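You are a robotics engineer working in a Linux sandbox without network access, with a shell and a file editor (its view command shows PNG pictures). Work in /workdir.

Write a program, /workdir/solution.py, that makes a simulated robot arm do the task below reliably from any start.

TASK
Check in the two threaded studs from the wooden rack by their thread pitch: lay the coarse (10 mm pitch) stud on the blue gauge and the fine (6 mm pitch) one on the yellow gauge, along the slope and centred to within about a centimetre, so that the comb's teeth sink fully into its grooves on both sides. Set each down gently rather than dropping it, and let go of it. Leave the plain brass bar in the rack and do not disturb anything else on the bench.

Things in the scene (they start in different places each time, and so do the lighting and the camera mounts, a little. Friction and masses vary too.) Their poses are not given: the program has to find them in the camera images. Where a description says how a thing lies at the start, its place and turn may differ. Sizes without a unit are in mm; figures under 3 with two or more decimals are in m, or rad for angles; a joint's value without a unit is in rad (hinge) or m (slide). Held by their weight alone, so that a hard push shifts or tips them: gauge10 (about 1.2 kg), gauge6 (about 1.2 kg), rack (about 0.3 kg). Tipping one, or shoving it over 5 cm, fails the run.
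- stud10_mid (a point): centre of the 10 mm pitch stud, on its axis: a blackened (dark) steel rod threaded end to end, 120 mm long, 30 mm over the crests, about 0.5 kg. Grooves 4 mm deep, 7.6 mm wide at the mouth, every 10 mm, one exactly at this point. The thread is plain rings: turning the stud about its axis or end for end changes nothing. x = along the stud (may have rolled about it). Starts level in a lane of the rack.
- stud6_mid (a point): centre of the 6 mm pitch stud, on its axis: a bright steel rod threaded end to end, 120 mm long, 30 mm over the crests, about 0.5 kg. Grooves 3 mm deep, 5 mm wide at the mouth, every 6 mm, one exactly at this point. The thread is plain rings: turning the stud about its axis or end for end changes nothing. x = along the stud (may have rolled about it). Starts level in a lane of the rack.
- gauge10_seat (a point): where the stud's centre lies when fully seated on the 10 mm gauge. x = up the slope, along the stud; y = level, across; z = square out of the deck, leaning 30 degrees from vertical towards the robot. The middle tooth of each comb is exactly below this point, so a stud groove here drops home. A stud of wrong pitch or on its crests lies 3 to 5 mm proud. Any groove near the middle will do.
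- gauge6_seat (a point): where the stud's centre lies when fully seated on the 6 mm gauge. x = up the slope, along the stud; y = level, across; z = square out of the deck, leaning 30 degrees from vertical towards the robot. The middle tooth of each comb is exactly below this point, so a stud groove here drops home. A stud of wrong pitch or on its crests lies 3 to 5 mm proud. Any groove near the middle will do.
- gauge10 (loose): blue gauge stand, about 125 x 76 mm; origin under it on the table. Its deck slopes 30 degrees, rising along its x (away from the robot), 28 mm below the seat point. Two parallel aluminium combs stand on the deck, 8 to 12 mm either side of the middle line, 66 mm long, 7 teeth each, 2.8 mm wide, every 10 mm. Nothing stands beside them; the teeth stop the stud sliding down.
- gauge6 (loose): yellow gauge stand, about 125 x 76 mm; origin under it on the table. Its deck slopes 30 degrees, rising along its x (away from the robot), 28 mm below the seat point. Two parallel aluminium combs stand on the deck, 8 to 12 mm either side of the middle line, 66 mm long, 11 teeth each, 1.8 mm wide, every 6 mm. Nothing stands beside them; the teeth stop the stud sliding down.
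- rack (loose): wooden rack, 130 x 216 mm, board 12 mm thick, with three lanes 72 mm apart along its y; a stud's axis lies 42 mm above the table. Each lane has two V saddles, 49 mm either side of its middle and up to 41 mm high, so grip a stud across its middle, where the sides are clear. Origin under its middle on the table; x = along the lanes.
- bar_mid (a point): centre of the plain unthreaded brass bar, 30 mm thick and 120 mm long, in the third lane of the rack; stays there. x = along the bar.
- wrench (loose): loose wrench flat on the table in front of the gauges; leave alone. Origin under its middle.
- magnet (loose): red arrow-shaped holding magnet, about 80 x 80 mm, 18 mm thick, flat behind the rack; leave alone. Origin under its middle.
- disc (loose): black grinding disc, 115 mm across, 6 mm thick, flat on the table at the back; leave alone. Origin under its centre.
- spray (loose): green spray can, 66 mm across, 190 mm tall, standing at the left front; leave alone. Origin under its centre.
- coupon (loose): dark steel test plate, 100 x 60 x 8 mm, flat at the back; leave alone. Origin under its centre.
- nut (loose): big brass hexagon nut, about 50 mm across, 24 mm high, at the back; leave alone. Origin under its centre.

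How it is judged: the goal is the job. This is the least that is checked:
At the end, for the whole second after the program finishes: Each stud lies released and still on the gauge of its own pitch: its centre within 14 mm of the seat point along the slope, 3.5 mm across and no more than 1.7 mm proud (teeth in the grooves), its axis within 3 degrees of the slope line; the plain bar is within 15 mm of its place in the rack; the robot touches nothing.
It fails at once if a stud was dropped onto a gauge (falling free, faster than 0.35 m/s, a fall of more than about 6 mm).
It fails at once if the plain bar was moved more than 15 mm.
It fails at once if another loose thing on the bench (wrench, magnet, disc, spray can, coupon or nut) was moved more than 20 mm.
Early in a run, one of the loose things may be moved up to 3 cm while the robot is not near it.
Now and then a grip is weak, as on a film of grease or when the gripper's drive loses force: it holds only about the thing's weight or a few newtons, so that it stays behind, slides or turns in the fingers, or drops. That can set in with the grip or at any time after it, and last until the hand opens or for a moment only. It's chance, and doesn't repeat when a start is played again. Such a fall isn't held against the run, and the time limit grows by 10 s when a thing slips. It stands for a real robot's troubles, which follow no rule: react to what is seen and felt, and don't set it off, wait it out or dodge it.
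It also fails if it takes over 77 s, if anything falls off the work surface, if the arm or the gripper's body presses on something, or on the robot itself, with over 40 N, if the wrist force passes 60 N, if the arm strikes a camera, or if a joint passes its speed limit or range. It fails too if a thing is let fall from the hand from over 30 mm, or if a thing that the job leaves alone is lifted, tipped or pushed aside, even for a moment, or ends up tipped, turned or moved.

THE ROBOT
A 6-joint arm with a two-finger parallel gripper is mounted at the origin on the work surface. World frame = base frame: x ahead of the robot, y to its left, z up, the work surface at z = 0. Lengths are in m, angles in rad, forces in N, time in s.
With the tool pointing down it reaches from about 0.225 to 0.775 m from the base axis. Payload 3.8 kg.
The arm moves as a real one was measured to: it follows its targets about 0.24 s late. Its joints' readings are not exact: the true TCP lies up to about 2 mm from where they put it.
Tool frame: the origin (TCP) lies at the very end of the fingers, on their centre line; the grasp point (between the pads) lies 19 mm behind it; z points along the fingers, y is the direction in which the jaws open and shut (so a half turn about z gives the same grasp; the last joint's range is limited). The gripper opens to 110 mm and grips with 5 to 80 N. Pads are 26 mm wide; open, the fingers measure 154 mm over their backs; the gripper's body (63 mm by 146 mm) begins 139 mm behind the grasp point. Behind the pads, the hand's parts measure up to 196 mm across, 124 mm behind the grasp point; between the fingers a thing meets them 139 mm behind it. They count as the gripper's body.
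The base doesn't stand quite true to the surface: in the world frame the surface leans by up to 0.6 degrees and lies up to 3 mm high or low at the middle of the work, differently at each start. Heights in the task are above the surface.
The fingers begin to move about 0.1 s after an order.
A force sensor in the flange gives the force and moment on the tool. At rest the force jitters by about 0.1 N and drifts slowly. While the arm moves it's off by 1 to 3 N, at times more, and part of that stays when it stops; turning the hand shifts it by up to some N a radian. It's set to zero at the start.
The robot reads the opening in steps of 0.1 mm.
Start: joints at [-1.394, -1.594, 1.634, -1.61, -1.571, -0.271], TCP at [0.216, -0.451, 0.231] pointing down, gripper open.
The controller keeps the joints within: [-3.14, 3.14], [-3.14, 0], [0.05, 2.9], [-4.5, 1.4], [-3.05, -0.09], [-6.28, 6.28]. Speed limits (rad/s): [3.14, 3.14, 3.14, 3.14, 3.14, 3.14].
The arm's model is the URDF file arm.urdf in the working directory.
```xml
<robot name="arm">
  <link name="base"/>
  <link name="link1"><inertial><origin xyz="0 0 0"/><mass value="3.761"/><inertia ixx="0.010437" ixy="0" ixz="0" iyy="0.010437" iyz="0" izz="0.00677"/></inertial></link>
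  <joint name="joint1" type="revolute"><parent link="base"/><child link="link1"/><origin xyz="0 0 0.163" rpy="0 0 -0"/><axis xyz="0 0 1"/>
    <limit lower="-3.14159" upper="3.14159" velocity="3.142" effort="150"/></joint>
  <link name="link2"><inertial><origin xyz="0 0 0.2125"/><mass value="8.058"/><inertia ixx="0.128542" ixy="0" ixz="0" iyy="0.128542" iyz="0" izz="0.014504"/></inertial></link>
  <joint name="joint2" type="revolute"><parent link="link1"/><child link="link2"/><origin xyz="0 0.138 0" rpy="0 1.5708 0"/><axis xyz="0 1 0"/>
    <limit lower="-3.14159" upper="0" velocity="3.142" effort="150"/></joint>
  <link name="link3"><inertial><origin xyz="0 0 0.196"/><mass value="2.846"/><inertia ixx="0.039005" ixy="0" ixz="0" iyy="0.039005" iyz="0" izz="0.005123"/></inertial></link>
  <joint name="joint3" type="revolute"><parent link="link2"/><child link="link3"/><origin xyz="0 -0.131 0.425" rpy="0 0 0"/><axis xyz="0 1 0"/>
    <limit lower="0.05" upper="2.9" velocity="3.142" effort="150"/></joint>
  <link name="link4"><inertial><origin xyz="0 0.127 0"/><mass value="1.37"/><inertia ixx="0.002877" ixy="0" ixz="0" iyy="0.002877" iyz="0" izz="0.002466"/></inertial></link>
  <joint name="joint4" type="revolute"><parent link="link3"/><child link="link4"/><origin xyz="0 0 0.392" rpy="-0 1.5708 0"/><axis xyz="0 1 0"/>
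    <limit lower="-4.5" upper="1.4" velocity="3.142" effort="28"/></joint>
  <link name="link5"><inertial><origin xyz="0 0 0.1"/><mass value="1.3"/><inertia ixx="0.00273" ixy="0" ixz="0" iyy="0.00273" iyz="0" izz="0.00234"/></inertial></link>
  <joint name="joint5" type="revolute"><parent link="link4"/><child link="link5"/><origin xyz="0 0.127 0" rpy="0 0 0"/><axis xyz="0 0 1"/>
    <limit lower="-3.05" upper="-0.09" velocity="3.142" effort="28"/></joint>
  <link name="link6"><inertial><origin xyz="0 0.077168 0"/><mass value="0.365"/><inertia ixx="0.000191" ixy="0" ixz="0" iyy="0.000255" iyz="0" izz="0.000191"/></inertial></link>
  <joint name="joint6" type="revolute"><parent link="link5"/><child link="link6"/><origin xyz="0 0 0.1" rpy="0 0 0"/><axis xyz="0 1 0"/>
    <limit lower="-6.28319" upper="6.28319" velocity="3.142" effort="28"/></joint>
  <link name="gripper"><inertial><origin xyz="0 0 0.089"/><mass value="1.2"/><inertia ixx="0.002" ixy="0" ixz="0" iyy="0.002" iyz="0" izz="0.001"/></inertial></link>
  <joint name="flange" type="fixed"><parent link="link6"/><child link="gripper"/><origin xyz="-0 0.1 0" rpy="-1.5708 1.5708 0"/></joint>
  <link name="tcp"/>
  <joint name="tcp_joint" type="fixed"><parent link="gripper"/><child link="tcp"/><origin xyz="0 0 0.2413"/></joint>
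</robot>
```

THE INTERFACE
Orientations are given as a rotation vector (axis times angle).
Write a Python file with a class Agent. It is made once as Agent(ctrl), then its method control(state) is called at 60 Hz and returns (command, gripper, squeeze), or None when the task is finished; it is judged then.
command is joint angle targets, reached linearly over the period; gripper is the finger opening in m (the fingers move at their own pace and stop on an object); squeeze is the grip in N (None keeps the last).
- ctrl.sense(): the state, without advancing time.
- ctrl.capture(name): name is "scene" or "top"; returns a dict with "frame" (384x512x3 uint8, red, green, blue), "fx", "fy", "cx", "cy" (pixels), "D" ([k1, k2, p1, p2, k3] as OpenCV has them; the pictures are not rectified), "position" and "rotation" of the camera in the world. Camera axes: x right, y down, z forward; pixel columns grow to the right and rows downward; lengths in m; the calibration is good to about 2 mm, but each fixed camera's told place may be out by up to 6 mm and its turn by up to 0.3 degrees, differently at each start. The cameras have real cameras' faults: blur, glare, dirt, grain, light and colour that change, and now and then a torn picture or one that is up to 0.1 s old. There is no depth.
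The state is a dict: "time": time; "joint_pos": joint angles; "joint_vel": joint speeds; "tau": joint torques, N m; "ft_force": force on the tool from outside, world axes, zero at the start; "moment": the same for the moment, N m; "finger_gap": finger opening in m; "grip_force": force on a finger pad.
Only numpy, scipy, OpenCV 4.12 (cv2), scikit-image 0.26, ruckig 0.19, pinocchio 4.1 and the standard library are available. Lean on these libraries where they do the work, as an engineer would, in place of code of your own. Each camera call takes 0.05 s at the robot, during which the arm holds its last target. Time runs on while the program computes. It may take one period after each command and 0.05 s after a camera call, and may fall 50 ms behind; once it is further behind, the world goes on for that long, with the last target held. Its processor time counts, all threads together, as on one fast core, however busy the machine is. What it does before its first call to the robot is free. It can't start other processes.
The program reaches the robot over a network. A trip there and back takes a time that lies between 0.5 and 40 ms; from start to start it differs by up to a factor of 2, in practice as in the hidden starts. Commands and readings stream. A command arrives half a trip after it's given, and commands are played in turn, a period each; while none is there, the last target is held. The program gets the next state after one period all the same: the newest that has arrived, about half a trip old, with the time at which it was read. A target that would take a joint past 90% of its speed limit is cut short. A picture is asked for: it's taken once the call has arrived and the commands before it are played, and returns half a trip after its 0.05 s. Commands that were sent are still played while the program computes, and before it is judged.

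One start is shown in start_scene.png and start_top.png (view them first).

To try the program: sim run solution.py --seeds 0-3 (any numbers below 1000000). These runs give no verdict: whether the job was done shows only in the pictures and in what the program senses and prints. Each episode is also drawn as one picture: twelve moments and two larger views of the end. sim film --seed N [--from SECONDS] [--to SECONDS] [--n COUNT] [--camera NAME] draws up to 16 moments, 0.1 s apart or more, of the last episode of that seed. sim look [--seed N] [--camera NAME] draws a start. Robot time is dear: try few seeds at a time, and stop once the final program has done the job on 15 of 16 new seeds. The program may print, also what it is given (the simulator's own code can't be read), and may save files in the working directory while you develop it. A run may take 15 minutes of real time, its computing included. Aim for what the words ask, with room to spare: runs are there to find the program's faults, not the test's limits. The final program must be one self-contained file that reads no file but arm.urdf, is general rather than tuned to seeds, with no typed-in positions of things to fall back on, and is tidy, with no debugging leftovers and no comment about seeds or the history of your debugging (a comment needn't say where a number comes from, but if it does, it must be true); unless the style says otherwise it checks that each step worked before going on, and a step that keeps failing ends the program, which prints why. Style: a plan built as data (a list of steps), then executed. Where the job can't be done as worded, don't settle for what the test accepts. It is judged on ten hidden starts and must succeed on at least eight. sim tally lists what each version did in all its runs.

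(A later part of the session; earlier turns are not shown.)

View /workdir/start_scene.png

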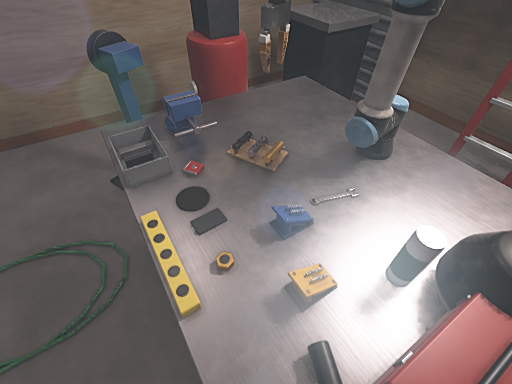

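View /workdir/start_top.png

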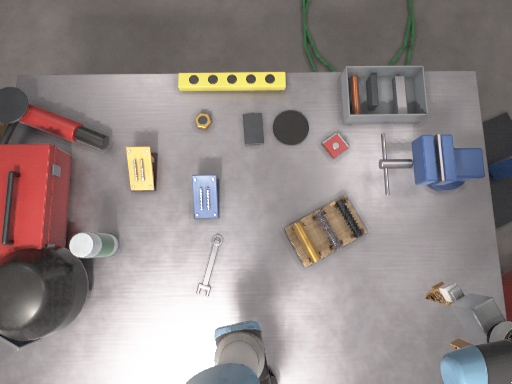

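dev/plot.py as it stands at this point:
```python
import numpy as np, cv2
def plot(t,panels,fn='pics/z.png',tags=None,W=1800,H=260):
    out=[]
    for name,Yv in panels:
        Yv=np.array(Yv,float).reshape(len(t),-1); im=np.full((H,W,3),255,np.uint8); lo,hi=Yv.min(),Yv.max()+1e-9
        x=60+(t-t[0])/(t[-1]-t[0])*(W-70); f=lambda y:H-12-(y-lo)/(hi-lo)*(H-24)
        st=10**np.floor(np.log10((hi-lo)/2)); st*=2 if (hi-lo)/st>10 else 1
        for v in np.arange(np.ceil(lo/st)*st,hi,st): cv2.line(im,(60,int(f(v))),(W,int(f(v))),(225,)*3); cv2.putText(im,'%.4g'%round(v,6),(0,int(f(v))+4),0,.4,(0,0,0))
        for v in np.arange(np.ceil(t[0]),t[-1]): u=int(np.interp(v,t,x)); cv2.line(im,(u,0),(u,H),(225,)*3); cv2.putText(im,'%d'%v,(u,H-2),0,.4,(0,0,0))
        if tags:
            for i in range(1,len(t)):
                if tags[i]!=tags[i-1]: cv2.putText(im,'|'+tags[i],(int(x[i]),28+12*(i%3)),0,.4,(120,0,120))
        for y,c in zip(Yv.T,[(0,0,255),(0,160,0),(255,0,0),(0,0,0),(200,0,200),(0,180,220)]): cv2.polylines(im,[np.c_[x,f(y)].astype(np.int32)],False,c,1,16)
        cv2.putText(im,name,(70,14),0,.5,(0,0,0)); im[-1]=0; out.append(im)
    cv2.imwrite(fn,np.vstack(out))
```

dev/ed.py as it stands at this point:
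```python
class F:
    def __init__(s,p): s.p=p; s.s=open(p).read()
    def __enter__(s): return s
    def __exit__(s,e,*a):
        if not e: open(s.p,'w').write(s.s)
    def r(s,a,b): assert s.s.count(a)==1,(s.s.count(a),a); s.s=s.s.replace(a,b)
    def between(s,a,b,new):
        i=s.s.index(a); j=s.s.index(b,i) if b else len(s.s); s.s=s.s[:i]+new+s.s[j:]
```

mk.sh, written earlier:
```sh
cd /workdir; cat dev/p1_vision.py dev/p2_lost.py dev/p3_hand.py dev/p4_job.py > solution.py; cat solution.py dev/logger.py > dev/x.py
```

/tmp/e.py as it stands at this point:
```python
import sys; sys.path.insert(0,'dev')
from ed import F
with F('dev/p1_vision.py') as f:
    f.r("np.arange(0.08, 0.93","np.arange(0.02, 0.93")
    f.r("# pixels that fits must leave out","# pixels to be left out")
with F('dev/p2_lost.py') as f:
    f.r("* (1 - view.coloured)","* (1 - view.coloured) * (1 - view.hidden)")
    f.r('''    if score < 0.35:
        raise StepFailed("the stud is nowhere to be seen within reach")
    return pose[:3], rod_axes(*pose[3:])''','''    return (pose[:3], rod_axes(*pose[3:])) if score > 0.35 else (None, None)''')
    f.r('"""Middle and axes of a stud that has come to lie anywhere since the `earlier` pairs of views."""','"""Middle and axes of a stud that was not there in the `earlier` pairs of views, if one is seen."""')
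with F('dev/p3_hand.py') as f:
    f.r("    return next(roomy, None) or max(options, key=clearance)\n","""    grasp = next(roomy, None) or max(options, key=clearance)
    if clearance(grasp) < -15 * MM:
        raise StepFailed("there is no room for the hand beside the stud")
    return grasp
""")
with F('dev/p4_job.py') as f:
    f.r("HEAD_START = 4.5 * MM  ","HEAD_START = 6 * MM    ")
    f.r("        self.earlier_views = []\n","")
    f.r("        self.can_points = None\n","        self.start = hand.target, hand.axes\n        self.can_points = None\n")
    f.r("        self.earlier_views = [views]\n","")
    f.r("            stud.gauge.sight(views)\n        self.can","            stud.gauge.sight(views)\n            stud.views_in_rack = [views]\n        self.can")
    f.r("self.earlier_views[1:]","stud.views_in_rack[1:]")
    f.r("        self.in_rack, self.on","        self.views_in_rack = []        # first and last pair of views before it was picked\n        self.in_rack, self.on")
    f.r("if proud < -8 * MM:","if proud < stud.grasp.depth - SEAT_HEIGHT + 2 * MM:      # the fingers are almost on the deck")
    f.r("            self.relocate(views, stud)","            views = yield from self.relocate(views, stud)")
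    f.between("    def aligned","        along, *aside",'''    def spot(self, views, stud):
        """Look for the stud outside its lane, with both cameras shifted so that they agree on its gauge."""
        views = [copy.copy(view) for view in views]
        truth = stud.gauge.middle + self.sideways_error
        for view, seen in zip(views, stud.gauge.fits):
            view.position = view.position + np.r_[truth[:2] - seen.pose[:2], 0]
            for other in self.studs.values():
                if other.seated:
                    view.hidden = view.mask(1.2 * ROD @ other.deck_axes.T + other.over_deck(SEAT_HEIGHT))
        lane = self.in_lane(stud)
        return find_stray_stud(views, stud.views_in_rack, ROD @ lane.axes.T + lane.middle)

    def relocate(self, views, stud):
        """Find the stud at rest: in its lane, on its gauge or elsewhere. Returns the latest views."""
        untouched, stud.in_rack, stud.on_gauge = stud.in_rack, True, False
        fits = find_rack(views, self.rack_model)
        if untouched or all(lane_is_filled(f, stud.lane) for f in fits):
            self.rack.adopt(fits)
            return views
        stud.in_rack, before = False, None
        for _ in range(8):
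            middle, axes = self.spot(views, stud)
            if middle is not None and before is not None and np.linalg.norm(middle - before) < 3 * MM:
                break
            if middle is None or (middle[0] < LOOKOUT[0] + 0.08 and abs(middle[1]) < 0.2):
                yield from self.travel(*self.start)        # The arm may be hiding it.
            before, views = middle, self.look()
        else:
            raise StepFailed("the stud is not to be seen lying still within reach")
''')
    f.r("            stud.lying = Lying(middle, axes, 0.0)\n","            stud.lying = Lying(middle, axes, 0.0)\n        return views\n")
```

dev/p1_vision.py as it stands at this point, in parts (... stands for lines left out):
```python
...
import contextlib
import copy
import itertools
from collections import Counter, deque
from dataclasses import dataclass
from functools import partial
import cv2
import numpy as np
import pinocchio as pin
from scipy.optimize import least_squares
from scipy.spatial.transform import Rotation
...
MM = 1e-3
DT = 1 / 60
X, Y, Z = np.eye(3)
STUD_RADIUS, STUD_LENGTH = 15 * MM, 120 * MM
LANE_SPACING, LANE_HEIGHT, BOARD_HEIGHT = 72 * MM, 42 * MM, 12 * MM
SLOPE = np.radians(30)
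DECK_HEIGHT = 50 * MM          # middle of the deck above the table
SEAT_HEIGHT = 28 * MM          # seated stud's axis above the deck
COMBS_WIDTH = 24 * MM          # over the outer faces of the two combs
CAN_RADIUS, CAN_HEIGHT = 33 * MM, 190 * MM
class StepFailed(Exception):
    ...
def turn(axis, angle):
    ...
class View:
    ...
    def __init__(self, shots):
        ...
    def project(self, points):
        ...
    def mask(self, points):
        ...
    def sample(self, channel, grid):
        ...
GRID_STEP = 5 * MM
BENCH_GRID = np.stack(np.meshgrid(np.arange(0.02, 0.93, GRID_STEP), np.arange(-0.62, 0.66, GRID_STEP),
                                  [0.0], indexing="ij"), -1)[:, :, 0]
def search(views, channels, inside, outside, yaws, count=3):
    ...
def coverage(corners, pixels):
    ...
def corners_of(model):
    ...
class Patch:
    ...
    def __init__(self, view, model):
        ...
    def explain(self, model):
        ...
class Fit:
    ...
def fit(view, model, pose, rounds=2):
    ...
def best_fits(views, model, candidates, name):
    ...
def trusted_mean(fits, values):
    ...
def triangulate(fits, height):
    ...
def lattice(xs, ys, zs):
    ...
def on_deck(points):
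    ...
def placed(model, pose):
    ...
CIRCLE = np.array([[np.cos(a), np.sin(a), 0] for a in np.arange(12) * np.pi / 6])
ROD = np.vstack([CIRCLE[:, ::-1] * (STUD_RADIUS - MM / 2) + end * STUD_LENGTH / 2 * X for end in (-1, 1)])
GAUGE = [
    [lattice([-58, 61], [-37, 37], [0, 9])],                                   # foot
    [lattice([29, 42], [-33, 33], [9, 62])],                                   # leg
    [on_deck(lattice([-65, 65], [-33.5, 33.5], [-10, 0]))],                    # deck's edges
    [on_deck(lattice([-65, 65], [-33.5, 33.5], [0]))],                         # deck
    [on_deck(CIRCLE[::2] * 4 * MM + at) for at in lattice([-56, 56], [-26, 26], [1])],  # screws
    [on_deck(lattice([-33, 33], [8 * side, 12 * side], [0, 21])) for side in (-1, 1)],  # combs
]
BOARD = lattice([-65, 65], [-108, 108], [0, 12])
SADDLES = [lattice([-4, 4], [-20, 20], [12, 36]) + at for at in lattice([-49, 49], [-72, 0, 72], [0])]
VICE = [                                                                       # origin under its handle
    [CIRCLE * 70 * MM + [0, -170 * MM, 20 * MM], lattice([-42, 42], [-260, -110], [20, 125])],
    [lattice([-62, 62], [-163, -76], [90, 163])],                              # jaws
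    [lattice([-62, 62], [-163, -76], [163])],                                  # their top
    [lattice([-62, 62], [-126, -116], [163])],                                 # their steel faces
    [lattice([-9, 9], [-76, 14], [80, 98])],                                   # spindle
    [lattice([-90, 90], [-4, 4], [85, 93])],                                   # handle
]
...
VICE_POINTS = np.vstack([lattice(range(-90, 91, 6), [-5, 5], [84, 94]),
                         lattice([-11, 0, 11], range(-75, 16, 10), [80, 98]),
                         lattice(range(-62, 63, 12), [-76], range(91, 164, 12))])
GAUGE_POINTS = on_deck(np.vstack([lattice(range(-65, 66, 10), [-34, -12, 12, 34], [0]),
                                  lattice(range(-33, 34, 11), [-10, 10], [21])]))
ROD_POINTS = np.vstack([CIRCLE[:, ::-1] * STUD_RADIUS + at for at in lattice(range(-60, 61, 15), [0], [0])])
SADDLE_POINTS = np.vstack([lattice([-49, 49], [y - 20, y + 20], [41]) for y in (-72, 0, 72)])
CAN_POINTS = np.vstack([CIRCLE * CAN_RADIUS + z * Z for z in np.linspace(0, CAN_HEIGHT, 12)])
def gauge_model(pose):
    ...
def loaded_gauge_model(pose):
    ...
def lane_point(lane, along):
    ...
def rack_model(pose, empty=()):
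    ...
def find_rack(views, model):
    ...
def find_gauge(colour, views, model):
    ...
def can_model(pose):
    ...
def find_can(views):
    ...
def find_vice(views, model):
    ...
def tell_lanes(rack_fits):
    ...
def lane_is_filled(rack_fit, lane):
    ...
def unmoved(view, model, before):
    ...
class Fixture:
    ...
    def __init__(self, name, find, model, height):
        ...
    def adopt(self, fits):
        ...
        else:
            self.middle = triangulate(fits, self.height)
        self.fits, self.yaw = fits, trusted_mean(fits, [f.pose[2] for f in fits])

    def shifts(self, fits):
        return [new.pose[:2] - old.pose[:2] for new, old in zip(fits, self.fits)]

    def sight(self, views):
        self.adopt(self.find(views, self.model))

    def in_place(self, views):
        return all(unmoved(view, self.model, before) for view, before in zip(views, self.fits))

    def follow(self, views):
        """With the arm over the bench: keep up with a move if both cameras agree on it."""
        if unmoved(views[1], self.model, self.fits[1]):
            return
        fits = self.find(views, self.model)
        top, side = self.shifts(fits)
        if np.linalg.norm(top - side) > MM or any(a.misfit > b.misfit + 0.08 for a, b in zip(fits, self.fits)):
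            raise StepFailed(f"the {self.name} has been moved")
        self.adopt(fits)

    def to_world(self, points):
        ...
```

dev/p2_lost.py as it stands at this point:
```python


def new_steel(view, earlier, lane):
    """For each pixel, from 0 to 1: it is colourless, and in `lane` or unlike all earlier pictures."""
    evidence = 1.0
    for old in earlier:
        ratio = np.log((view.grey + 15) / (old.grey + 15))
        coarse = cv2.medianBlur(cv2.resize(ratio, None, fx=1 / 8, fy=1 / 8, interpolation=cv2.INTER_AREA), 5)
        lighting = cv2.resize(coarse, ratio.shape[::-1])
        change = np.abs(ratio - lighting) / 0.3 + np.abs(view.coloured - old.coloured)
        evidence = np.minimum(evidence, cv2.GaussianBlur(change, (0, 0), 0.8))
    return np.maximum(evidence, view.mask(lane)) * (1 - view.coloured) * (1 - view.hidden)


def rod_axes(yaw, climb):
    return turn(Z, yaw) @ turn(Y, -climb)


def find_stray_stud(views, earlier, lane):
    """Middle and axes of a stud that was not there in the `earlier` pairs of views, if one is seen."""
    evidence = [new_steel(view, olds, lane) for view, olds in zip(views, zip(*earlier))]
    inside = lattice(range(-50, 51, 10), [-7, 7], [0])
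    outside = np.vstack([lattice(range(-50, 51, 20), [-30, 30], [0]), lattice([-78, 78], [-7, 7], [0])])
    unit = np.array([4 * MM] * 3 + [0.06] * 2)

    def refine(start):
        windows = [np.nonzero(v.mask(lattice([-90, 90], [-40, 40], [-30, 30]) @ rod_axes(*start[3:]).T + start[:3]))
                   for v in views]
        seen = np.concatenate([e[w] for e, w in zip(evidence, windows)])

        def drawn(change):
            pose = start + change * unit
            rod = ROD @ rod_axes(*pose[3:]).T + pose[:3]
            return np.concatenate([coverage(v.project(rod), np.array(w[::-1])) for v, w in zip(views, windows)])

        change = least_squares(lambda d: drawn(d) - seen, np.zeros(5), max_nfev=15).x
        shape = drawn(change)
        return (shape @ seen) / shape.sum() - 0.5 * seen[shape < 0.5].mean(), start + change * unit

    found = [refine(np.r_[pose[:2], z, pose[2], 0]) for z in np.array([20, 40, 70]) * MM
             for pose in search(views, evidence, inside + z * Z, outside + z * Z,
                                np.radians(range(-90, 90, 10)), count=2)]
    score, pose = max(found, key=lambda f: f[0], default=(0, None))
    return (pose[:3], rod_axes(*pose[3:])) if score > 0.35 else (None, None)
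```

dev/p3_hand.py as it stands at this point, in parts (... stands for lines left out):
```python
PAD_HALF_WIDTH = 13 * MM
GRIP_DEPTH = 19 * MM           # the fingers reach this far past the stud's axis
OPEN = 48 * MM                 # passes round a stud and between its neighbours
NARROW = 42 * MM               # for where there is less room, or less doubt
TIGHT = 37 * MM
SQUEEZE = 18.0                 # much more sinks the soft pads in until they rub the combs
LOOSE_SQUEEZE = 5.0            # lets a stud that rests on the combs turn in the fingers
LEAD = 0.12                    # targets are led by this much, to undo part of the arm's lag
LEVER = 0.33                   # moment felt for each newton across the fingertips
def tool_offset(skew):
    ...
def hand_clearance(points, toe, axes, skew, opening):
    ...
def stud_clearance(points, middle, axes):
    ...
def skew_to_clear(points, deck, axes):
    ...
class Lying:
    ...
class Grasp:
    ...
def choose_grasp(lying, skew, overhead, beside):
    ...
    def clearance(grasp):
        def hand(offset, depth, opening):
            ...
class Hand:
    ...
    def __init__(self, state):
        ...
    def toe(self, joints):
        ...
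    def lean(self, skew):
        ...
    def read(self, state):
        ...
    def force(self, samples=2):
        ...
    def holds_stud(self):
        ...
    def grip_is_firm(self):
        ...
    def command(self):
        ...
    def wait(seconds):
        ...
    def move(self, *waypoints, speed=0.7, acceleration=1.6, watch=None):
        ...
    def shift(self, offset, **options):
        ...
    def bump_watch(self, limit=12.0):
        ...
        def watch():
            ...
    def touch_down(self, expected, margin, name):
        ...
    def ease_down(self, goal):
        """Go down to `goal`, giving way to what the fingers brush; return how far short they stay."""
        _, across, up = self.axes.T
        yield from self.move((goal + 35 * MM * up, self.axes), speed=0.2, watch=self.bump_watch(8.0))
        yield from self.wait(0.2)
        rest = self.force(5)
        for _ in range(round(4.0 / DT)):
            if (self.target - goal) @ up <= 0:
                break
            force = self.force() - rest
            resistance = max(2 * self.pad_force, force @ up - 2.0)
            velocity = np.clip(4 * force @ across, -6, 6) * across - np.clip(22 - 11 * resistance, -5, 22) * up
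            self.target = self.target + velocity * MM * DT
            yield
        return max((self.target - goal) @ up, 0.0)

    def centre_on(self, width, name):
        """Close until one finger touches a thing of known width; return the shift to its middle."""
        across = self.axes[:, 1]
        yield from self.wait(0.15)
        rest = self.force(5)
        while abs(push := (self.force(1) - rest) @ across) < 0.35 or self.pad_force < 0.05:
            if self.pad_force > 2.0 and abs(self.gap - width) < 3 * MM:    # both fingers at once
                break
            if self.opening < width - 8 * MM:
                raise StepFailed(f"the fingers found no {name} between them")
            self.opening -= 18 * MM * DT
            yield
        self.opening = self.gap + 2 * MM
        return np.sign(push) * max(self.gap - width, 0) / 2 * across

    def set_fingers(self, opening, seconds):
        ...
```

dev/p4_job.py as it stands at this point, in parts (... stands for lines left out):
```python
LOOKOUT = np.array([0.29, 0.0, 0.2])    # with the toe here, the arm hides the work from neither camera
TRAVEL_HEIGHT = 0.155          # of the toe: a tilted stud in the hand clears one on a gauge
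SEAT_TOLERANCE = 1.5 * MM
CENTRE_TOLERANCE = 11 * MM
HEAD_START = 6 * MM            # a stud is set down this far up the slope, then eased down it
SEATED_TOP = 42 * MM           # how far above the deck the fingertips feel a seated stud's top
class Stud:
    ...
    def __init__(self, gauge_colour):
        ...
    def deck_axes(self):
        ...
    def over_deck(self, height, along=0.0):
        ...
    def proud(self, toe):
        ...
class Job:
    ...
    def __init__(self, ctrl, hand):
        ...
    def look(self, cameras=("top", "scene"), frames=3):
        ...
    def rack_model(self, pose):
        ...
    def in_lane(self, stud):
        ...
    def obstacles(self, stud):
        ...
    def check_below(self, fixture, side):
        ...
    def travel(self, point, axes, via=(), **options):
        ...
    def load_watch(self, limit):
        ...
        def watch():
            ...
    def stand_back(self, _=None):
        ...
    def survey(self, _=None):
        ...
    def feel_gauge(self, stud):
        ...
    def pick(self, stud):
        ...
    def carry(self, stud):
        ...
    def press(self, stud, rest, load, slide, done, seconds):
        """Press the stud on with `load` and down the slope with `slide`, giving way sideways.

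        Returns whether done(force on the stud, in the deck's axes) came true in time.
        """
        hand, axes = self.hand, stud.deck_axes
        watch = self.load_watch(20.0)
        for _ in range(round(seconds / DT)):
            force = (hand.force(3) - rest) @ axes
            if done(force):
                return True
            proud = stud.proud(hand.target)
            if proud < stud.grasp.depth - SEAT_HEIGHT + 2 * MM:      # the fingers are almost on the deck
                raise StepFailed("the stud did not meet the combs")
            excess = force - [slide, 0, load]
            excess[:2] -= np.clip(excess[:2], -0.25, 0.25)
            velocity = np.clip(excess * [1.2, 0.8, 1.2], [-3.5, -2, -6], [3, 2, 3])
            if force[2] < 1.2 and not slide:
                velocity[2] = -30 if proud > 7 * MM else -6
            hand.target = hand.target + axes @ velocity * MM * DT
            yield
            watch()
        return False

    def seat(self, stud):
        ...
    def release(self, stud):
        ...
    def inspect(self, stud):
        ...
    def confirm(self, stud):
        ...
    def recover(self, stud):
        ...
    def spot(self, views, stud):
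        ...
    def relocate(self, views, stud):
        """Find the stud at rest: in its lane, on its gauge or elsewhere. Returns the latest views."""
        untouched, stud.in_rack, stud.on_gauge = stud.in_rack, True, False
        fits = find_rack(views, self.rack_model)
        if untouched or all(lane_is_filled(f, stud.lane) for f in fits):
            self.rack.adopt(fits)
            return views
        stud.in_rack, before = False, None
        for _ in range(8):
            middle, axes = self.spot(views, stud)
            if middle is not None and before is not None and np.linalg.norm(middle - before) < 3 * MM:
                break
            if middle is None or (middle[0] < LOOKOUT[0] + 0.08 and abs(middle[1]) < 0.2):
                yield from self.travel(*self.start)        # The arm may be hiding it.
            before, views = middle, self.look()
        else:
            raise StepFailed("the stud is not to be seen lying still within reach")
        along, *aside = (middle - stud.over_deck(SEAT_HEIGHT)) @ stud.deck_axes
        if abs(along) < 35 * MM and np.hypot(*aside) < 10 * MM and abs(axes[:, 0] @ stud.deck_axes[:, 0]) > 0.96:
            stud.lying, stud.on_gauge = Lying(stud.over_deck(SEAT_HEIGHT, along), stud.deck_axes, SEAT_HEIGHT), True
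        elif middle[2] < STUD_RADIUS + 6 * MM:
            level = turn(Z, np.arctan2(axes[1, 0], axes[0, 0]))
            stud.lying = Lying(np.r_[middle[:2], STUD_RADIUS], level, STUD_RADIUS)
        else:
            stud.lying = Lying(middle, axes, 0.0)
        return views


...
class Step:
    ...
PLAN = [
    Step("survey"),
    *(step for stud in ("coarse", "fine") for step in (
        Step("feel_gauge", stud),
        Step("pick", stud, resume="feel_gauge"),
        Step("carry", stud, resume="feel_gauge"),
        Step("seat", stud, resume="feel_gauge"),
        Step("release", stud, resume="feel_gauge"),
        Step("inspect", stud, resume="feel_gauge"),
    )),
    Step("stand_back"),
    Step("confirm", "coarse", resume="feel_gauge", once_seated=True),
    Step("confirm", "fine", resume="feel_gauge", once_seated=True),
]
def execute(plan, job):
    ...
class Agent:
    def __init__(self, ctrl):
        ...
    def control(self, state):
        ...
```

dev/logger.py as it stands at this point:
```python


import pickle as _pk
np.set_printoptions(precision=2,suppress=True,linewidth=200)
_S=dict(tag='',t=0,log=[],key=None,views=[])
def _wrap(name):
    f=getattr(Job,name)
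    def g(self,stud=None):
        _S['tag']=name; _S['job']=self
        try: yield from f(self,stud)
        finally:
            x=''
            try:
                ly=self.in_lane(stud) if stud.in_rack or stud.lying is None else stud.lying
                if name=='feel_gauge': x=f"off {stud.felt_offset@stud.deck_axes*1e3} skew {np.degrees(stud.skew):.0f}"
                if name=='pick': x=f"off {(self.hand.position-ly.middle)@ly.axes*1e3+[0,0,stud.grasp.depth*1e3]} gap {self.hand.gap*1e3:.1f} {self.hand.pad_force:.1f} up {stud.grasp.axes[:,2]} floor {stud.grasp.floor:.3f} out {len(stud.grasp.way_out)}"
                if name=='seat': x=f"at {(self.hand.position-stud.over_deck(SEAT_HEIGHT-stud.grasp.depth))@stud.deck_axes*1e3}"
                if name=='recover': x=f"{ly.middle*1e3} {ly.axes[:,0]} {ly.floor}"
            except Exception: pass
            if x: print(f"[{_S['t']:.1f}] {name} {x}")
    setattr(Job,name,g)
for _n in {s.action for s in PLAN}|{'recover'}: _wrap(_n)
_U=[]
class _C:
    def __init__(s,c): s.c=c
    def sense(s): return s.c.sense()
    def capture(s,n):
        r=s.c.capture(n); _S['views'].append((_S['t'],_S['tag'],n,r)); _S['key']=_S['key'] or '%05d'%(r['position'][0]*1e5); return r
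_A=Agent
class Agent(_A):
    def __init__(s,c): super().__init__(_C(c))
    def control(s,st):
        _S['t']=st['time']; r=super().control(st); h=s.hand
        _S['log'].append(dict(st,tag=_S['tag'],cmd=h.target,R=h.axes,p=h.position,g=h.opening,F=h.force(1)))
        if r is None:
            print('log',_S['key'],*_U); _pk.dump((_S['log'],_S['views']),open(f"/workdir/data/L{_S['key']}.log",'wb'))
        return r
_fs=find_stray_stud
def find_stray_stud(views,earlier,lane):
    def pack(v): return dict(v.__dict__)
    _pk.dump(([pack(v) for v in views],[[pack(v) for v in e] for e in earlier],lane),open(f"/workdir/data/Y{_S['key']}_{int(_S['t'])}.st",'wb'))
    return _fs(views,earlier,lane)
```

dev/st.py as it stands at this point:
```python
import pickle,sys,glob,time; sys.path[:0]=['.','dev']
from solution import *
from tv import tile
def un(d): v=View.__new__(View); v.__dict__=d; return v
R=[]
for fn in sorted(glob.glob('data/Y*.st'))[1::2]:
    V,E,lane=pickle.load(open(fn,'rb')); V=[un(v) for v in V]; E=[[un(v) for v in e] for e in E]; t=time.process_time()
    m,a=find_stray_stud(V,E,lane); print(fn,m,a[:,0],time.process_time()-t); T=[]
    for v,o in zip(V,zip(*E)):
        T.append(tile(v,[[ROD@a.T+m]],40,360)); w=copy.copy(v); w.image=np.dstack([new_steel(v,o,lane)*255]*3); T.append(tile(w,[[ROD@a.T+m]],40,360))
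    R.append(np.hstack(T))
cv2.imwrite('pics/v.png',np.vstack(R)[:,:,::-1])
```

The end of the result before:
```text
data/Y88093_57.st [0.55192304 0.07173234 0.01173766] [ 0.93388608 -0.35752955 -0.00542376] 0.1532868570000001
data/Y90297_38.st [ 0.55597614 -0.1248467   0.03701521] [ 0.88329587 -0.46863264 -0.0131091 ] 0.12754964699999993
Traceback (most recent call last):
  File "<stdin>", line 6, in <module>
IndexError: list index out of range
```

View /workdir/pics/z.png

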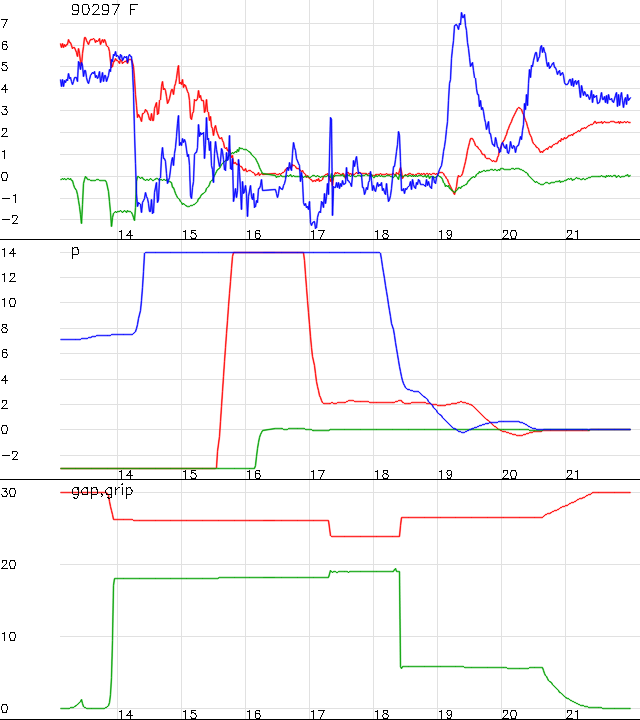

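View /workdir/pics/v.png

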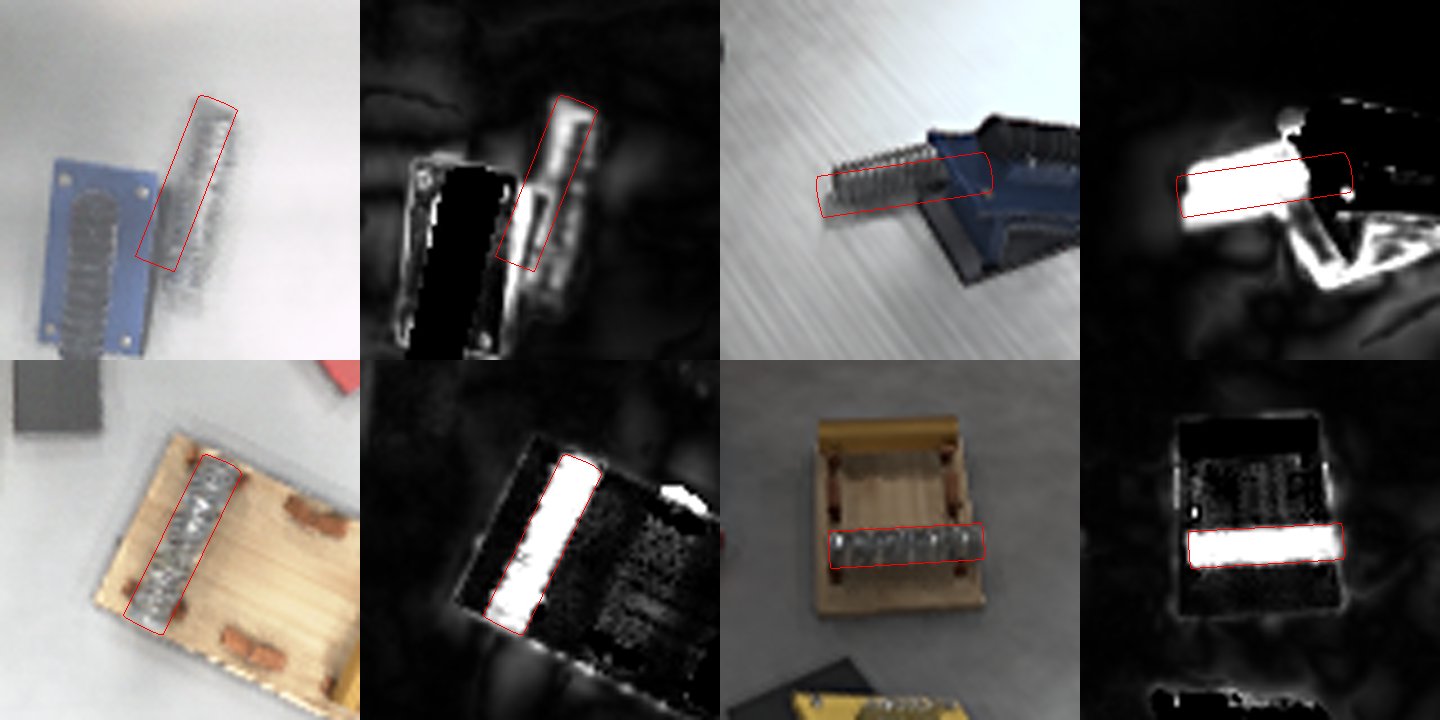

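```bash
cd /workdir; cat > dev/seats.py <<'E'
import pickle,sys; sys.path.insert(0,'dev')
from plot import *
I=[]
for a in sys.argv[1:]:
    k,n=a.split(','); L=pickle.load(open(f'data/L{k}.log','rb'))[0]
    i=[j for j in range(1,len(L)) if L[j]['tag']=='seat'!=L[j-1]['tag']][int(n)]; e=i
    while L[e]['tag'] in('seat','release'): e+=1
    S=L[i+45:e]; g=lambda k:np.array([l[k] for l in S]); R=S[-1]['R']
    plot(g('time'),[(f'{k} F',((g('F')-g('F')[5:15].mean(0))@R).clip(-3,10)),('p',((g('p')-S[-1]['p'])@R*1e3).clip(-3,14)),('gap,grip',np.c_[g('finger_gap')*1e3,g('grip_force')].clip(0,30))],W=640,H=240); I.append(cv2.imread('pics/z.png'))
I+=[I[0]*0]*6
cv2.imwrite('pics/z.png',np.vstack([np.hstack(I[:3]),np.hstack(I[3:6])]))
E
python3 dev/seats.py 91438,-1 89172,-1 89172,-2 87827,0 90891,1 87827,1
```

View /workdir/pics/z.png

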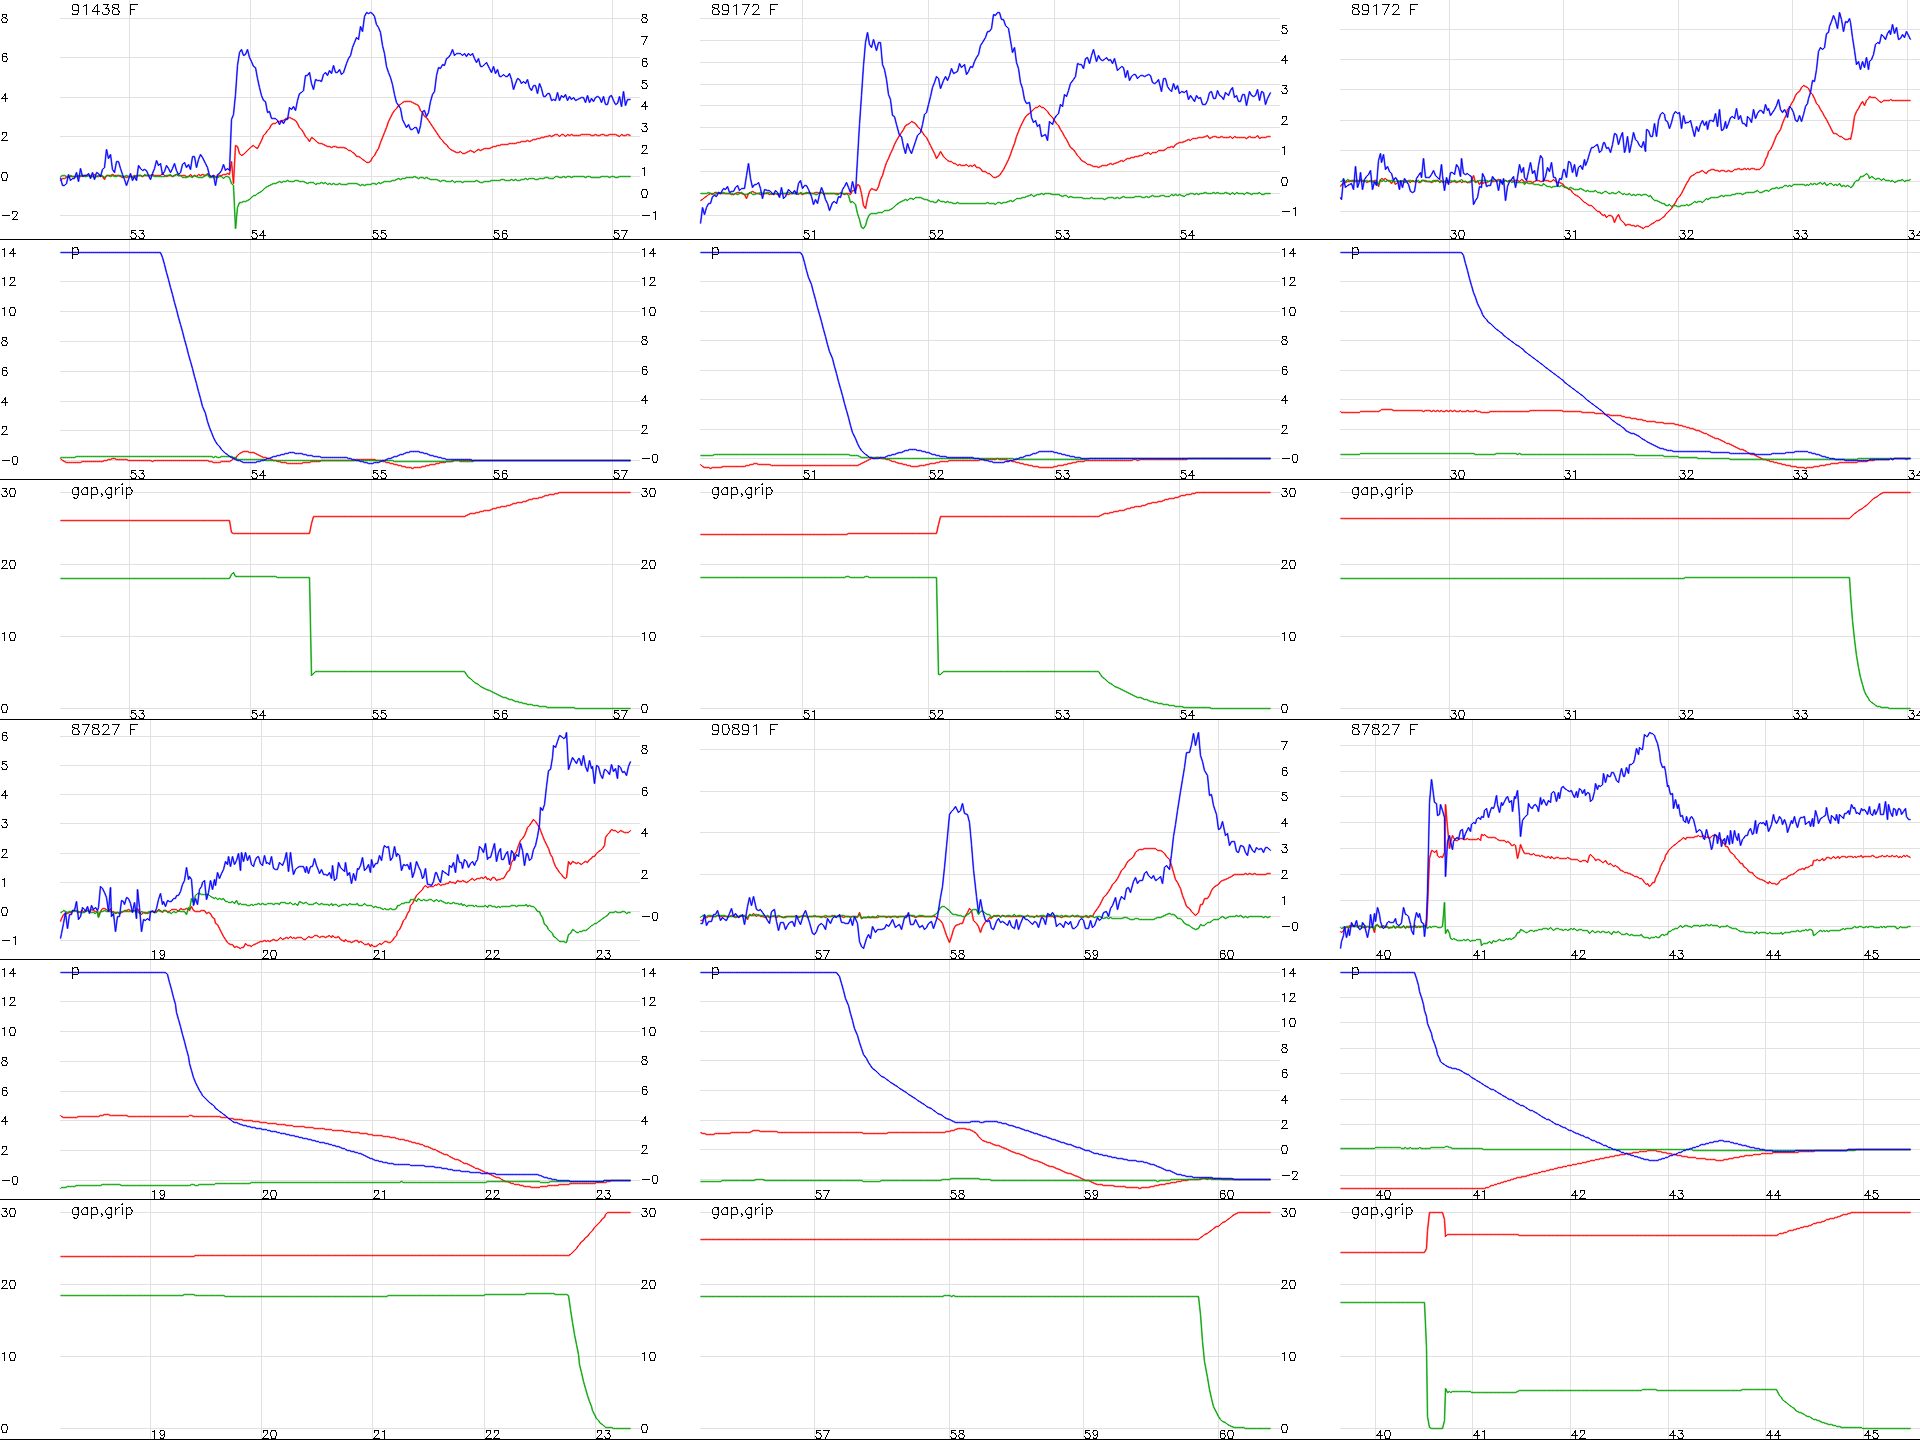

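```bash
cd /workdir; cat > /tmp/e.py <<'E'
import sys; sys.path.insert(0,'dev')
from ed import F
with F('dev/p1_vision.py') as f:
    f.r('''    def sight(self''','''    def disagreement(self, fits):
        """By how much the two cameras differ on how it has moved."""
        return np.linalg.norm(np.subtract(*self.shifts(fits)))

    def sight(self''')
    f.between("        top, side = self.shifts","            raise StepFailed(f\"the {self.name}",'''        obscured = any(new.misfit > old.misfit + 0.08 for new, old in zip(fits, self.fits))
        if obscured or self.disagreement(fits) > 1.5 * MM:
''')
with F('dev/p2_lost.py') as f:
    f.between("def find_stray_stud",None,'''def find_stray_stud(views, earlier, lane, stands):
    """Middle and axes of a stud that was not there in the `earlier` pairs of views, if one is seen.

    `lane` outlines where it lay then; `stands` outline things that may hide it on the table.
    """
    evidence = [new_steel(view, olds, lane) for view, olds in zip(views, zip(*earlier))]
    open_table = [1 - cv2.dilate(np.max([v.mask(s) for s in stands], 0), None) for v in views]
    inside = lattice(range(-50, 51, 10), [-7, 7], [0])
    outside = np.vstack([lattice(range(-50, 51, 20), [-30, 30], [0]), lattice([-78, 78], [-7, 7], [0])])
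    unit = np.array([4 * MM] * 3 + [0.06] * 2)

    def refine(start):
        on_table = start[2] == STUD_RADIUS
        box = lattice([-90, 90], [-40, 40], [-30, 30]) @ rod_axes(*start[3:]).T + start[:3]
        windows = [np.nonzero(v.mask(box)) for v in views]
        seen = np.concatenate([e[w] for e, w in zip(evidence, windows)])
        visible = np.concatenate([m[w] for m, w in zip(open_table, windows)]) if on_table else 1

        def drawn(change):
            pose = start + change * unit
            rod = ROD @ rod_axes(*pose[3:]).T + pose[:3]
            return np.concatenate([coverage(v.project(rod), np.array(w[::-1])) for v, w in zip(views, windows)])

        def residual(change):
            return np.r_[(drawn(change) - seen) * visible, 3 * on_table * change[[2, 4]]]

        change = least_squares(residual, np.zeros(5), max_nfev=15).x
        shape = drawn(change)
        filled = (shape * visible) @ seen / (shape * (1 + visible) / 2).sum()
        return filled - 0.5 * (seen * visible)[shape < 0.5].mean(), start + change * unit

    found = [refine(np.r_[pose[:2], z, pose[2], 0]) for z in (STUD_RADIUS, 35 * MM, 70 * MM)
             for pose in search(views, evidence, inside + z * Z, outside + z * Z,
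                                np.radians(range(-90, 90, 10)), count=2)]
    score, pose = max(found, key=lambda f: f[0], default=(0, None))
    return (pose[:3], rod_axes(*pose[3:])) if score > 0.35 else (None, None)
''')
with F('dev/p3_hand.py') as f:
    f.between('''        rest = self.force(5)
        while abs(push''',"        return np.sign",'''        rest, least, widest = self.force(5), self.pad_force, self.opening
        while abs(push := (self.force(1) - rest) @ across) < 0.35 or self.pad_force < least + 0.05:
            if self.pad_force < least:         # A finger's back is coming free of something.
                rest, least = self.force(1), self.pad_force
            if self.pad_force > least + 2.0 and abs(self.gap - width) < 3 * MM:    # both fingers at once
                break
            if self.opening < width - 8 * MM:
                raise StepFailed(f"the fingers found no {name} between them")
            self.opening -= 18 * MM * DT
            yield
        self.opening = min(self.gap + MM, widest)
''')
with F('dev/p4_job.py') as f:
    f.r('''            force = (hand.force(3) - rest) @ axes
            if done(force):
                return True
''','''            if done((hand.force(6) - rest) @ axes):
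                return True
            force = (hand.force(3) - rest) @ axes
''')
    f.r('''force[2] < 1.2 and not slide:
                velocity[2] = -30 if proud > 7 * MM else -6''','''force[2] < 1.5 and not slide:       # Still in the air: hurry until near the teeth.
                velocity[2] = -np.interp(proud / MM, [6, 12], [6, 30])''')
    f.r('''            stud.gauge.sight(views)
            if stud.in_rack:
                stud.felt_offset = None
''','''            fits = stud.gauge.find(views, gauge_model)
            if stud.in_rack and stud.gauge.disagreement(fits) > 2.5 * MM:
                stud.felt_offset = None
            stud.gauge.adopt(fits)
''')
    f.r("        return find_stray_stud(views, stud.views_in_rack, ROD @ lane.axes.T + lane.middle)","""        stands = [s.gauge.to_world(corners_of(GAUGE)) + self.sideways_error for s in self.studs.values()]
        return find_stray_stud(views, stud.views_in_rack, ROD @ lane.axes.T + lane.middle, stands)""")
    f.r("            stud.lying, stud.on_gauge = Lying(stud.over_deck(SEAT_HEIGHT, along), stud.deck_axes, SEAT_HEIGHT), True","""            height = SEAT_HEIGHT + 2 * MM      # between seated and lying on its crests
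            stud.lying, stud.on_gauge = Lying(stud.over_deck(height, along), stud.deck_axes, height), True""")
with F('dev/logger.py') as f:
    f.s=f.s.replace("earlier,lane)","earlier,lane,stands)").replace("earlier],lane)","earlier],lane,stands)")
with F('dev/st.py') as f:
    f.r("m,a=find_stray_stud(V,E,lane)","G=[corners_of(gauge_model(find_gauge(c,E[-1],gauge_model)[0].pose))+V[0].position-E[0][0].position for c in('blue','yellow')]; m,a=find_stray_stud(V,E,lane,G)")
    f.r("[1::2]","")
E
python3 /tmp/e.py; sh dev/mk.sh; python3 dev/st.py
cat dev/x.py - > dev/xr.py <<'E'
_c=Job.confirm; _n=[]
def _cf(self,stud):
    yield from _c(self,stud)
    if not _n:
        _n.append(1); stud.seated=False; raise StepFailed("INJECTED")
Job.confirm=_cf
E
cat dev/x.py - > dev/xs.py <<'E'
_c=Job.inspect; _n=[]
def _cf(self,stud):
    yield from _c(self,stud)
    _n.append(1)
    if len(_n)==2: stud.seated=False; raise StepFailed("INJECTED")
Job.inspect=_cf
E
sim run dev/xr.py --seeds 32; sim run dev/xs.py --seeds 39
```

View /workdir/pics/v.png

```text
data/Y88093_52.st [0.54907136 0.06575033 0.01126769] [ 0.95140085 -0.21839767 -0.21711489] 0.5179571439999999
data/Y88093_57.st [0.55117951 0.07209142 0.01060313] [ 0.93523153 -0.35329143  0.02295999] 0.5178592370000001
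data/Y88093_64.st [0.55083656 0.07131251 0.01009809] [ 0.9246555  -0.37437089 -0.06970404] 0.48471536000000004
seed 32: ran (72.8 s, 2.88 s of it while the program computed)
  peaks (forces smoothed over 0.04 s; joint_speed as a share of its limit): {'wrist_N': 7.26, 'joint_speed': 0.66}
  printed:
    feel_gauge (coarse stud) failed: the blue gauge has been moved
    [6.1] recover [ 619.32 -350.86   44.3 ] [0.96 0.27 0.  ] 0.030000000000000002
    [12.3] feel_gauge off [ 0.01 -4.11  1.53] skew 0
    [19.1] pick off [ 0.01 -9.61  3.52] gap 26.2 18.0 up [-0.14  0.51  0.85] floor 0.000 out 1
    [26.3] seat at [ 2.91 -0.08  0.75]
    blue gauge: the stud's top is felt +0.2 mm from fully seated
    [33.7] feel_gauge off [ 0.   -5.24  2.18] skew 0
    [39.9] pick off [ 0.   -1.68  0.08] gap 26.1 18.0 up [0. 0. 1.] floor 0.030 out 1
    [46.4] seat at [ 2.36 -0.02 -0.54]
    yellow gauge: the stud's top is felt +0.0 mm from fully seated
    blue gauge: the stud is seen -0.3 mm from the centre
    confirm (coarse stud) failed: INJECTED
    [51.8] recover [564.98 236.31  78.89] [ 0.86 -0.09  0.5 ] 0.03
    [51.8] feel_gauge off [ 0.01 -4.11  1.53] skew 0
    [59.0] pick off [-0.   -0.02 -0.15] gap 26.6 18.0 up [-0.5   0.05  0.87] floor 0.030 out 1
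    [65.3] seat at [-0.83 -0.1   2.09]
    blue gauge: the stud's top is felt +0.0 mm from fully seated
    blue gauge: the stud is seen -0.1 mm from the centre
    yellow gauge: the stud is seen -2.4 mm from the centre
    Done: both studs are seated on their gauges.
    log 90384
seed 32 drawn, picture: /workdir/pics/film_53_32.png
1 run
seed 39: ran (62.77 s, 2.52 s of it while the program computed)
  peaks (forces smoothed over 0.04 s; joint_speed as a share of its limit): {'wrist_N': 8.26, 'joint_speed': 0.71}
  printed:
    [8.5] feel_gauge off [ 0.01  1.15 -1.96] skew 0
    [15.5] pick off [ 0.02 -2.03 -0.31] gap 26.1 18.0 up [0. 0. 1.] floor 0.030 out 1
    [21.9] seat at [ 3.76 -0.24  8.95]
    blue gauge: the stud's top is felt +7.7 mm from fully seated
    inspect (coarse stud) failed: the stud is not seated
    [27.2] recover [590.76 396.56  72.53] [ 0.86 -0.1   0.5 ] 0.03
    [27.2] feel_gauge off [ 0.01  1.15 -1.96] skew 0
    [33.8] pick off [0.11 0.07 8.25] gap 26.2 18.0 up [-0.5   0.06  0.87] floor 0.030 out 1
    [38.2] seat at [6.13 0.11 9.83]
    blue gauge: the stud's top is felt +7.5 mm from fully seated
    inspect (coarse stud) failed: the stud is not seated
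    [43.5] recover [599.69 395.52  77.73] [ 0.86 -0.1   0.5 ] 0.03
    [43.5] feel_gauge off [ 0.01  1.15 -1.96] skew 0
    [49.8] pick off [-0.14  0.19  8.13] gap 26.1 17.8 up [-0.5   0.06  0.87] floor 0.030 out 1
    carry (coarse stud) failed: the blue gauge has been moved
    [53.0] recover [599.69 395.52  77.73] [ 0.86 -0.1   0.5 ] 0.03
    [53.0] feel_gauge off [ 0.    1.16 -1.96] skew 0
    [53.0] pick off [-165.93 -428.17  255.62] gap 26.1 18.0 up [-0.5   0.06  0.87] floor 0.030 out 0
    [58.5] seat at [ 4.74 -0.22 10.71]
    blue gauge: the stud's top is felt +7.7 mm from fully seated
    inspect (coarse stud) failed: the stud is not seated
    Stopping: inspect (coarse stud) failed 3 times.
    log 88597
seed 39 drawn, picture: /workdir/pics/film_54_39.png
1 run
Traceback (most recent call last):
  File "/workdir/dev/st.py", line 8, in <module>
    G=[corners_of(gauge_model(find_gauge(c,E[-1],gauge_model)[0].pose))+V[0].position-E[0][0].position for c in('blue','yellow')]; m,a=find_stray_stud(V,E,lane,G); print(fn,m,a[:,0],time.process_time()-t); T=[]
                              ~~~~~~~~~~^^^^^^^^^^^^^^^^^^^^^
  File "/workdir/solution.py", line 284, in find_gauge
    return best_fits(views, model, poses, f"{colour} gauge")
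  File "/workdir/solution.py", line 181, in best_fits
    raise StepFailed(f"the {name} is not in the pictures")
solution.StepFailed: the blue gauge is not in the pictures
```

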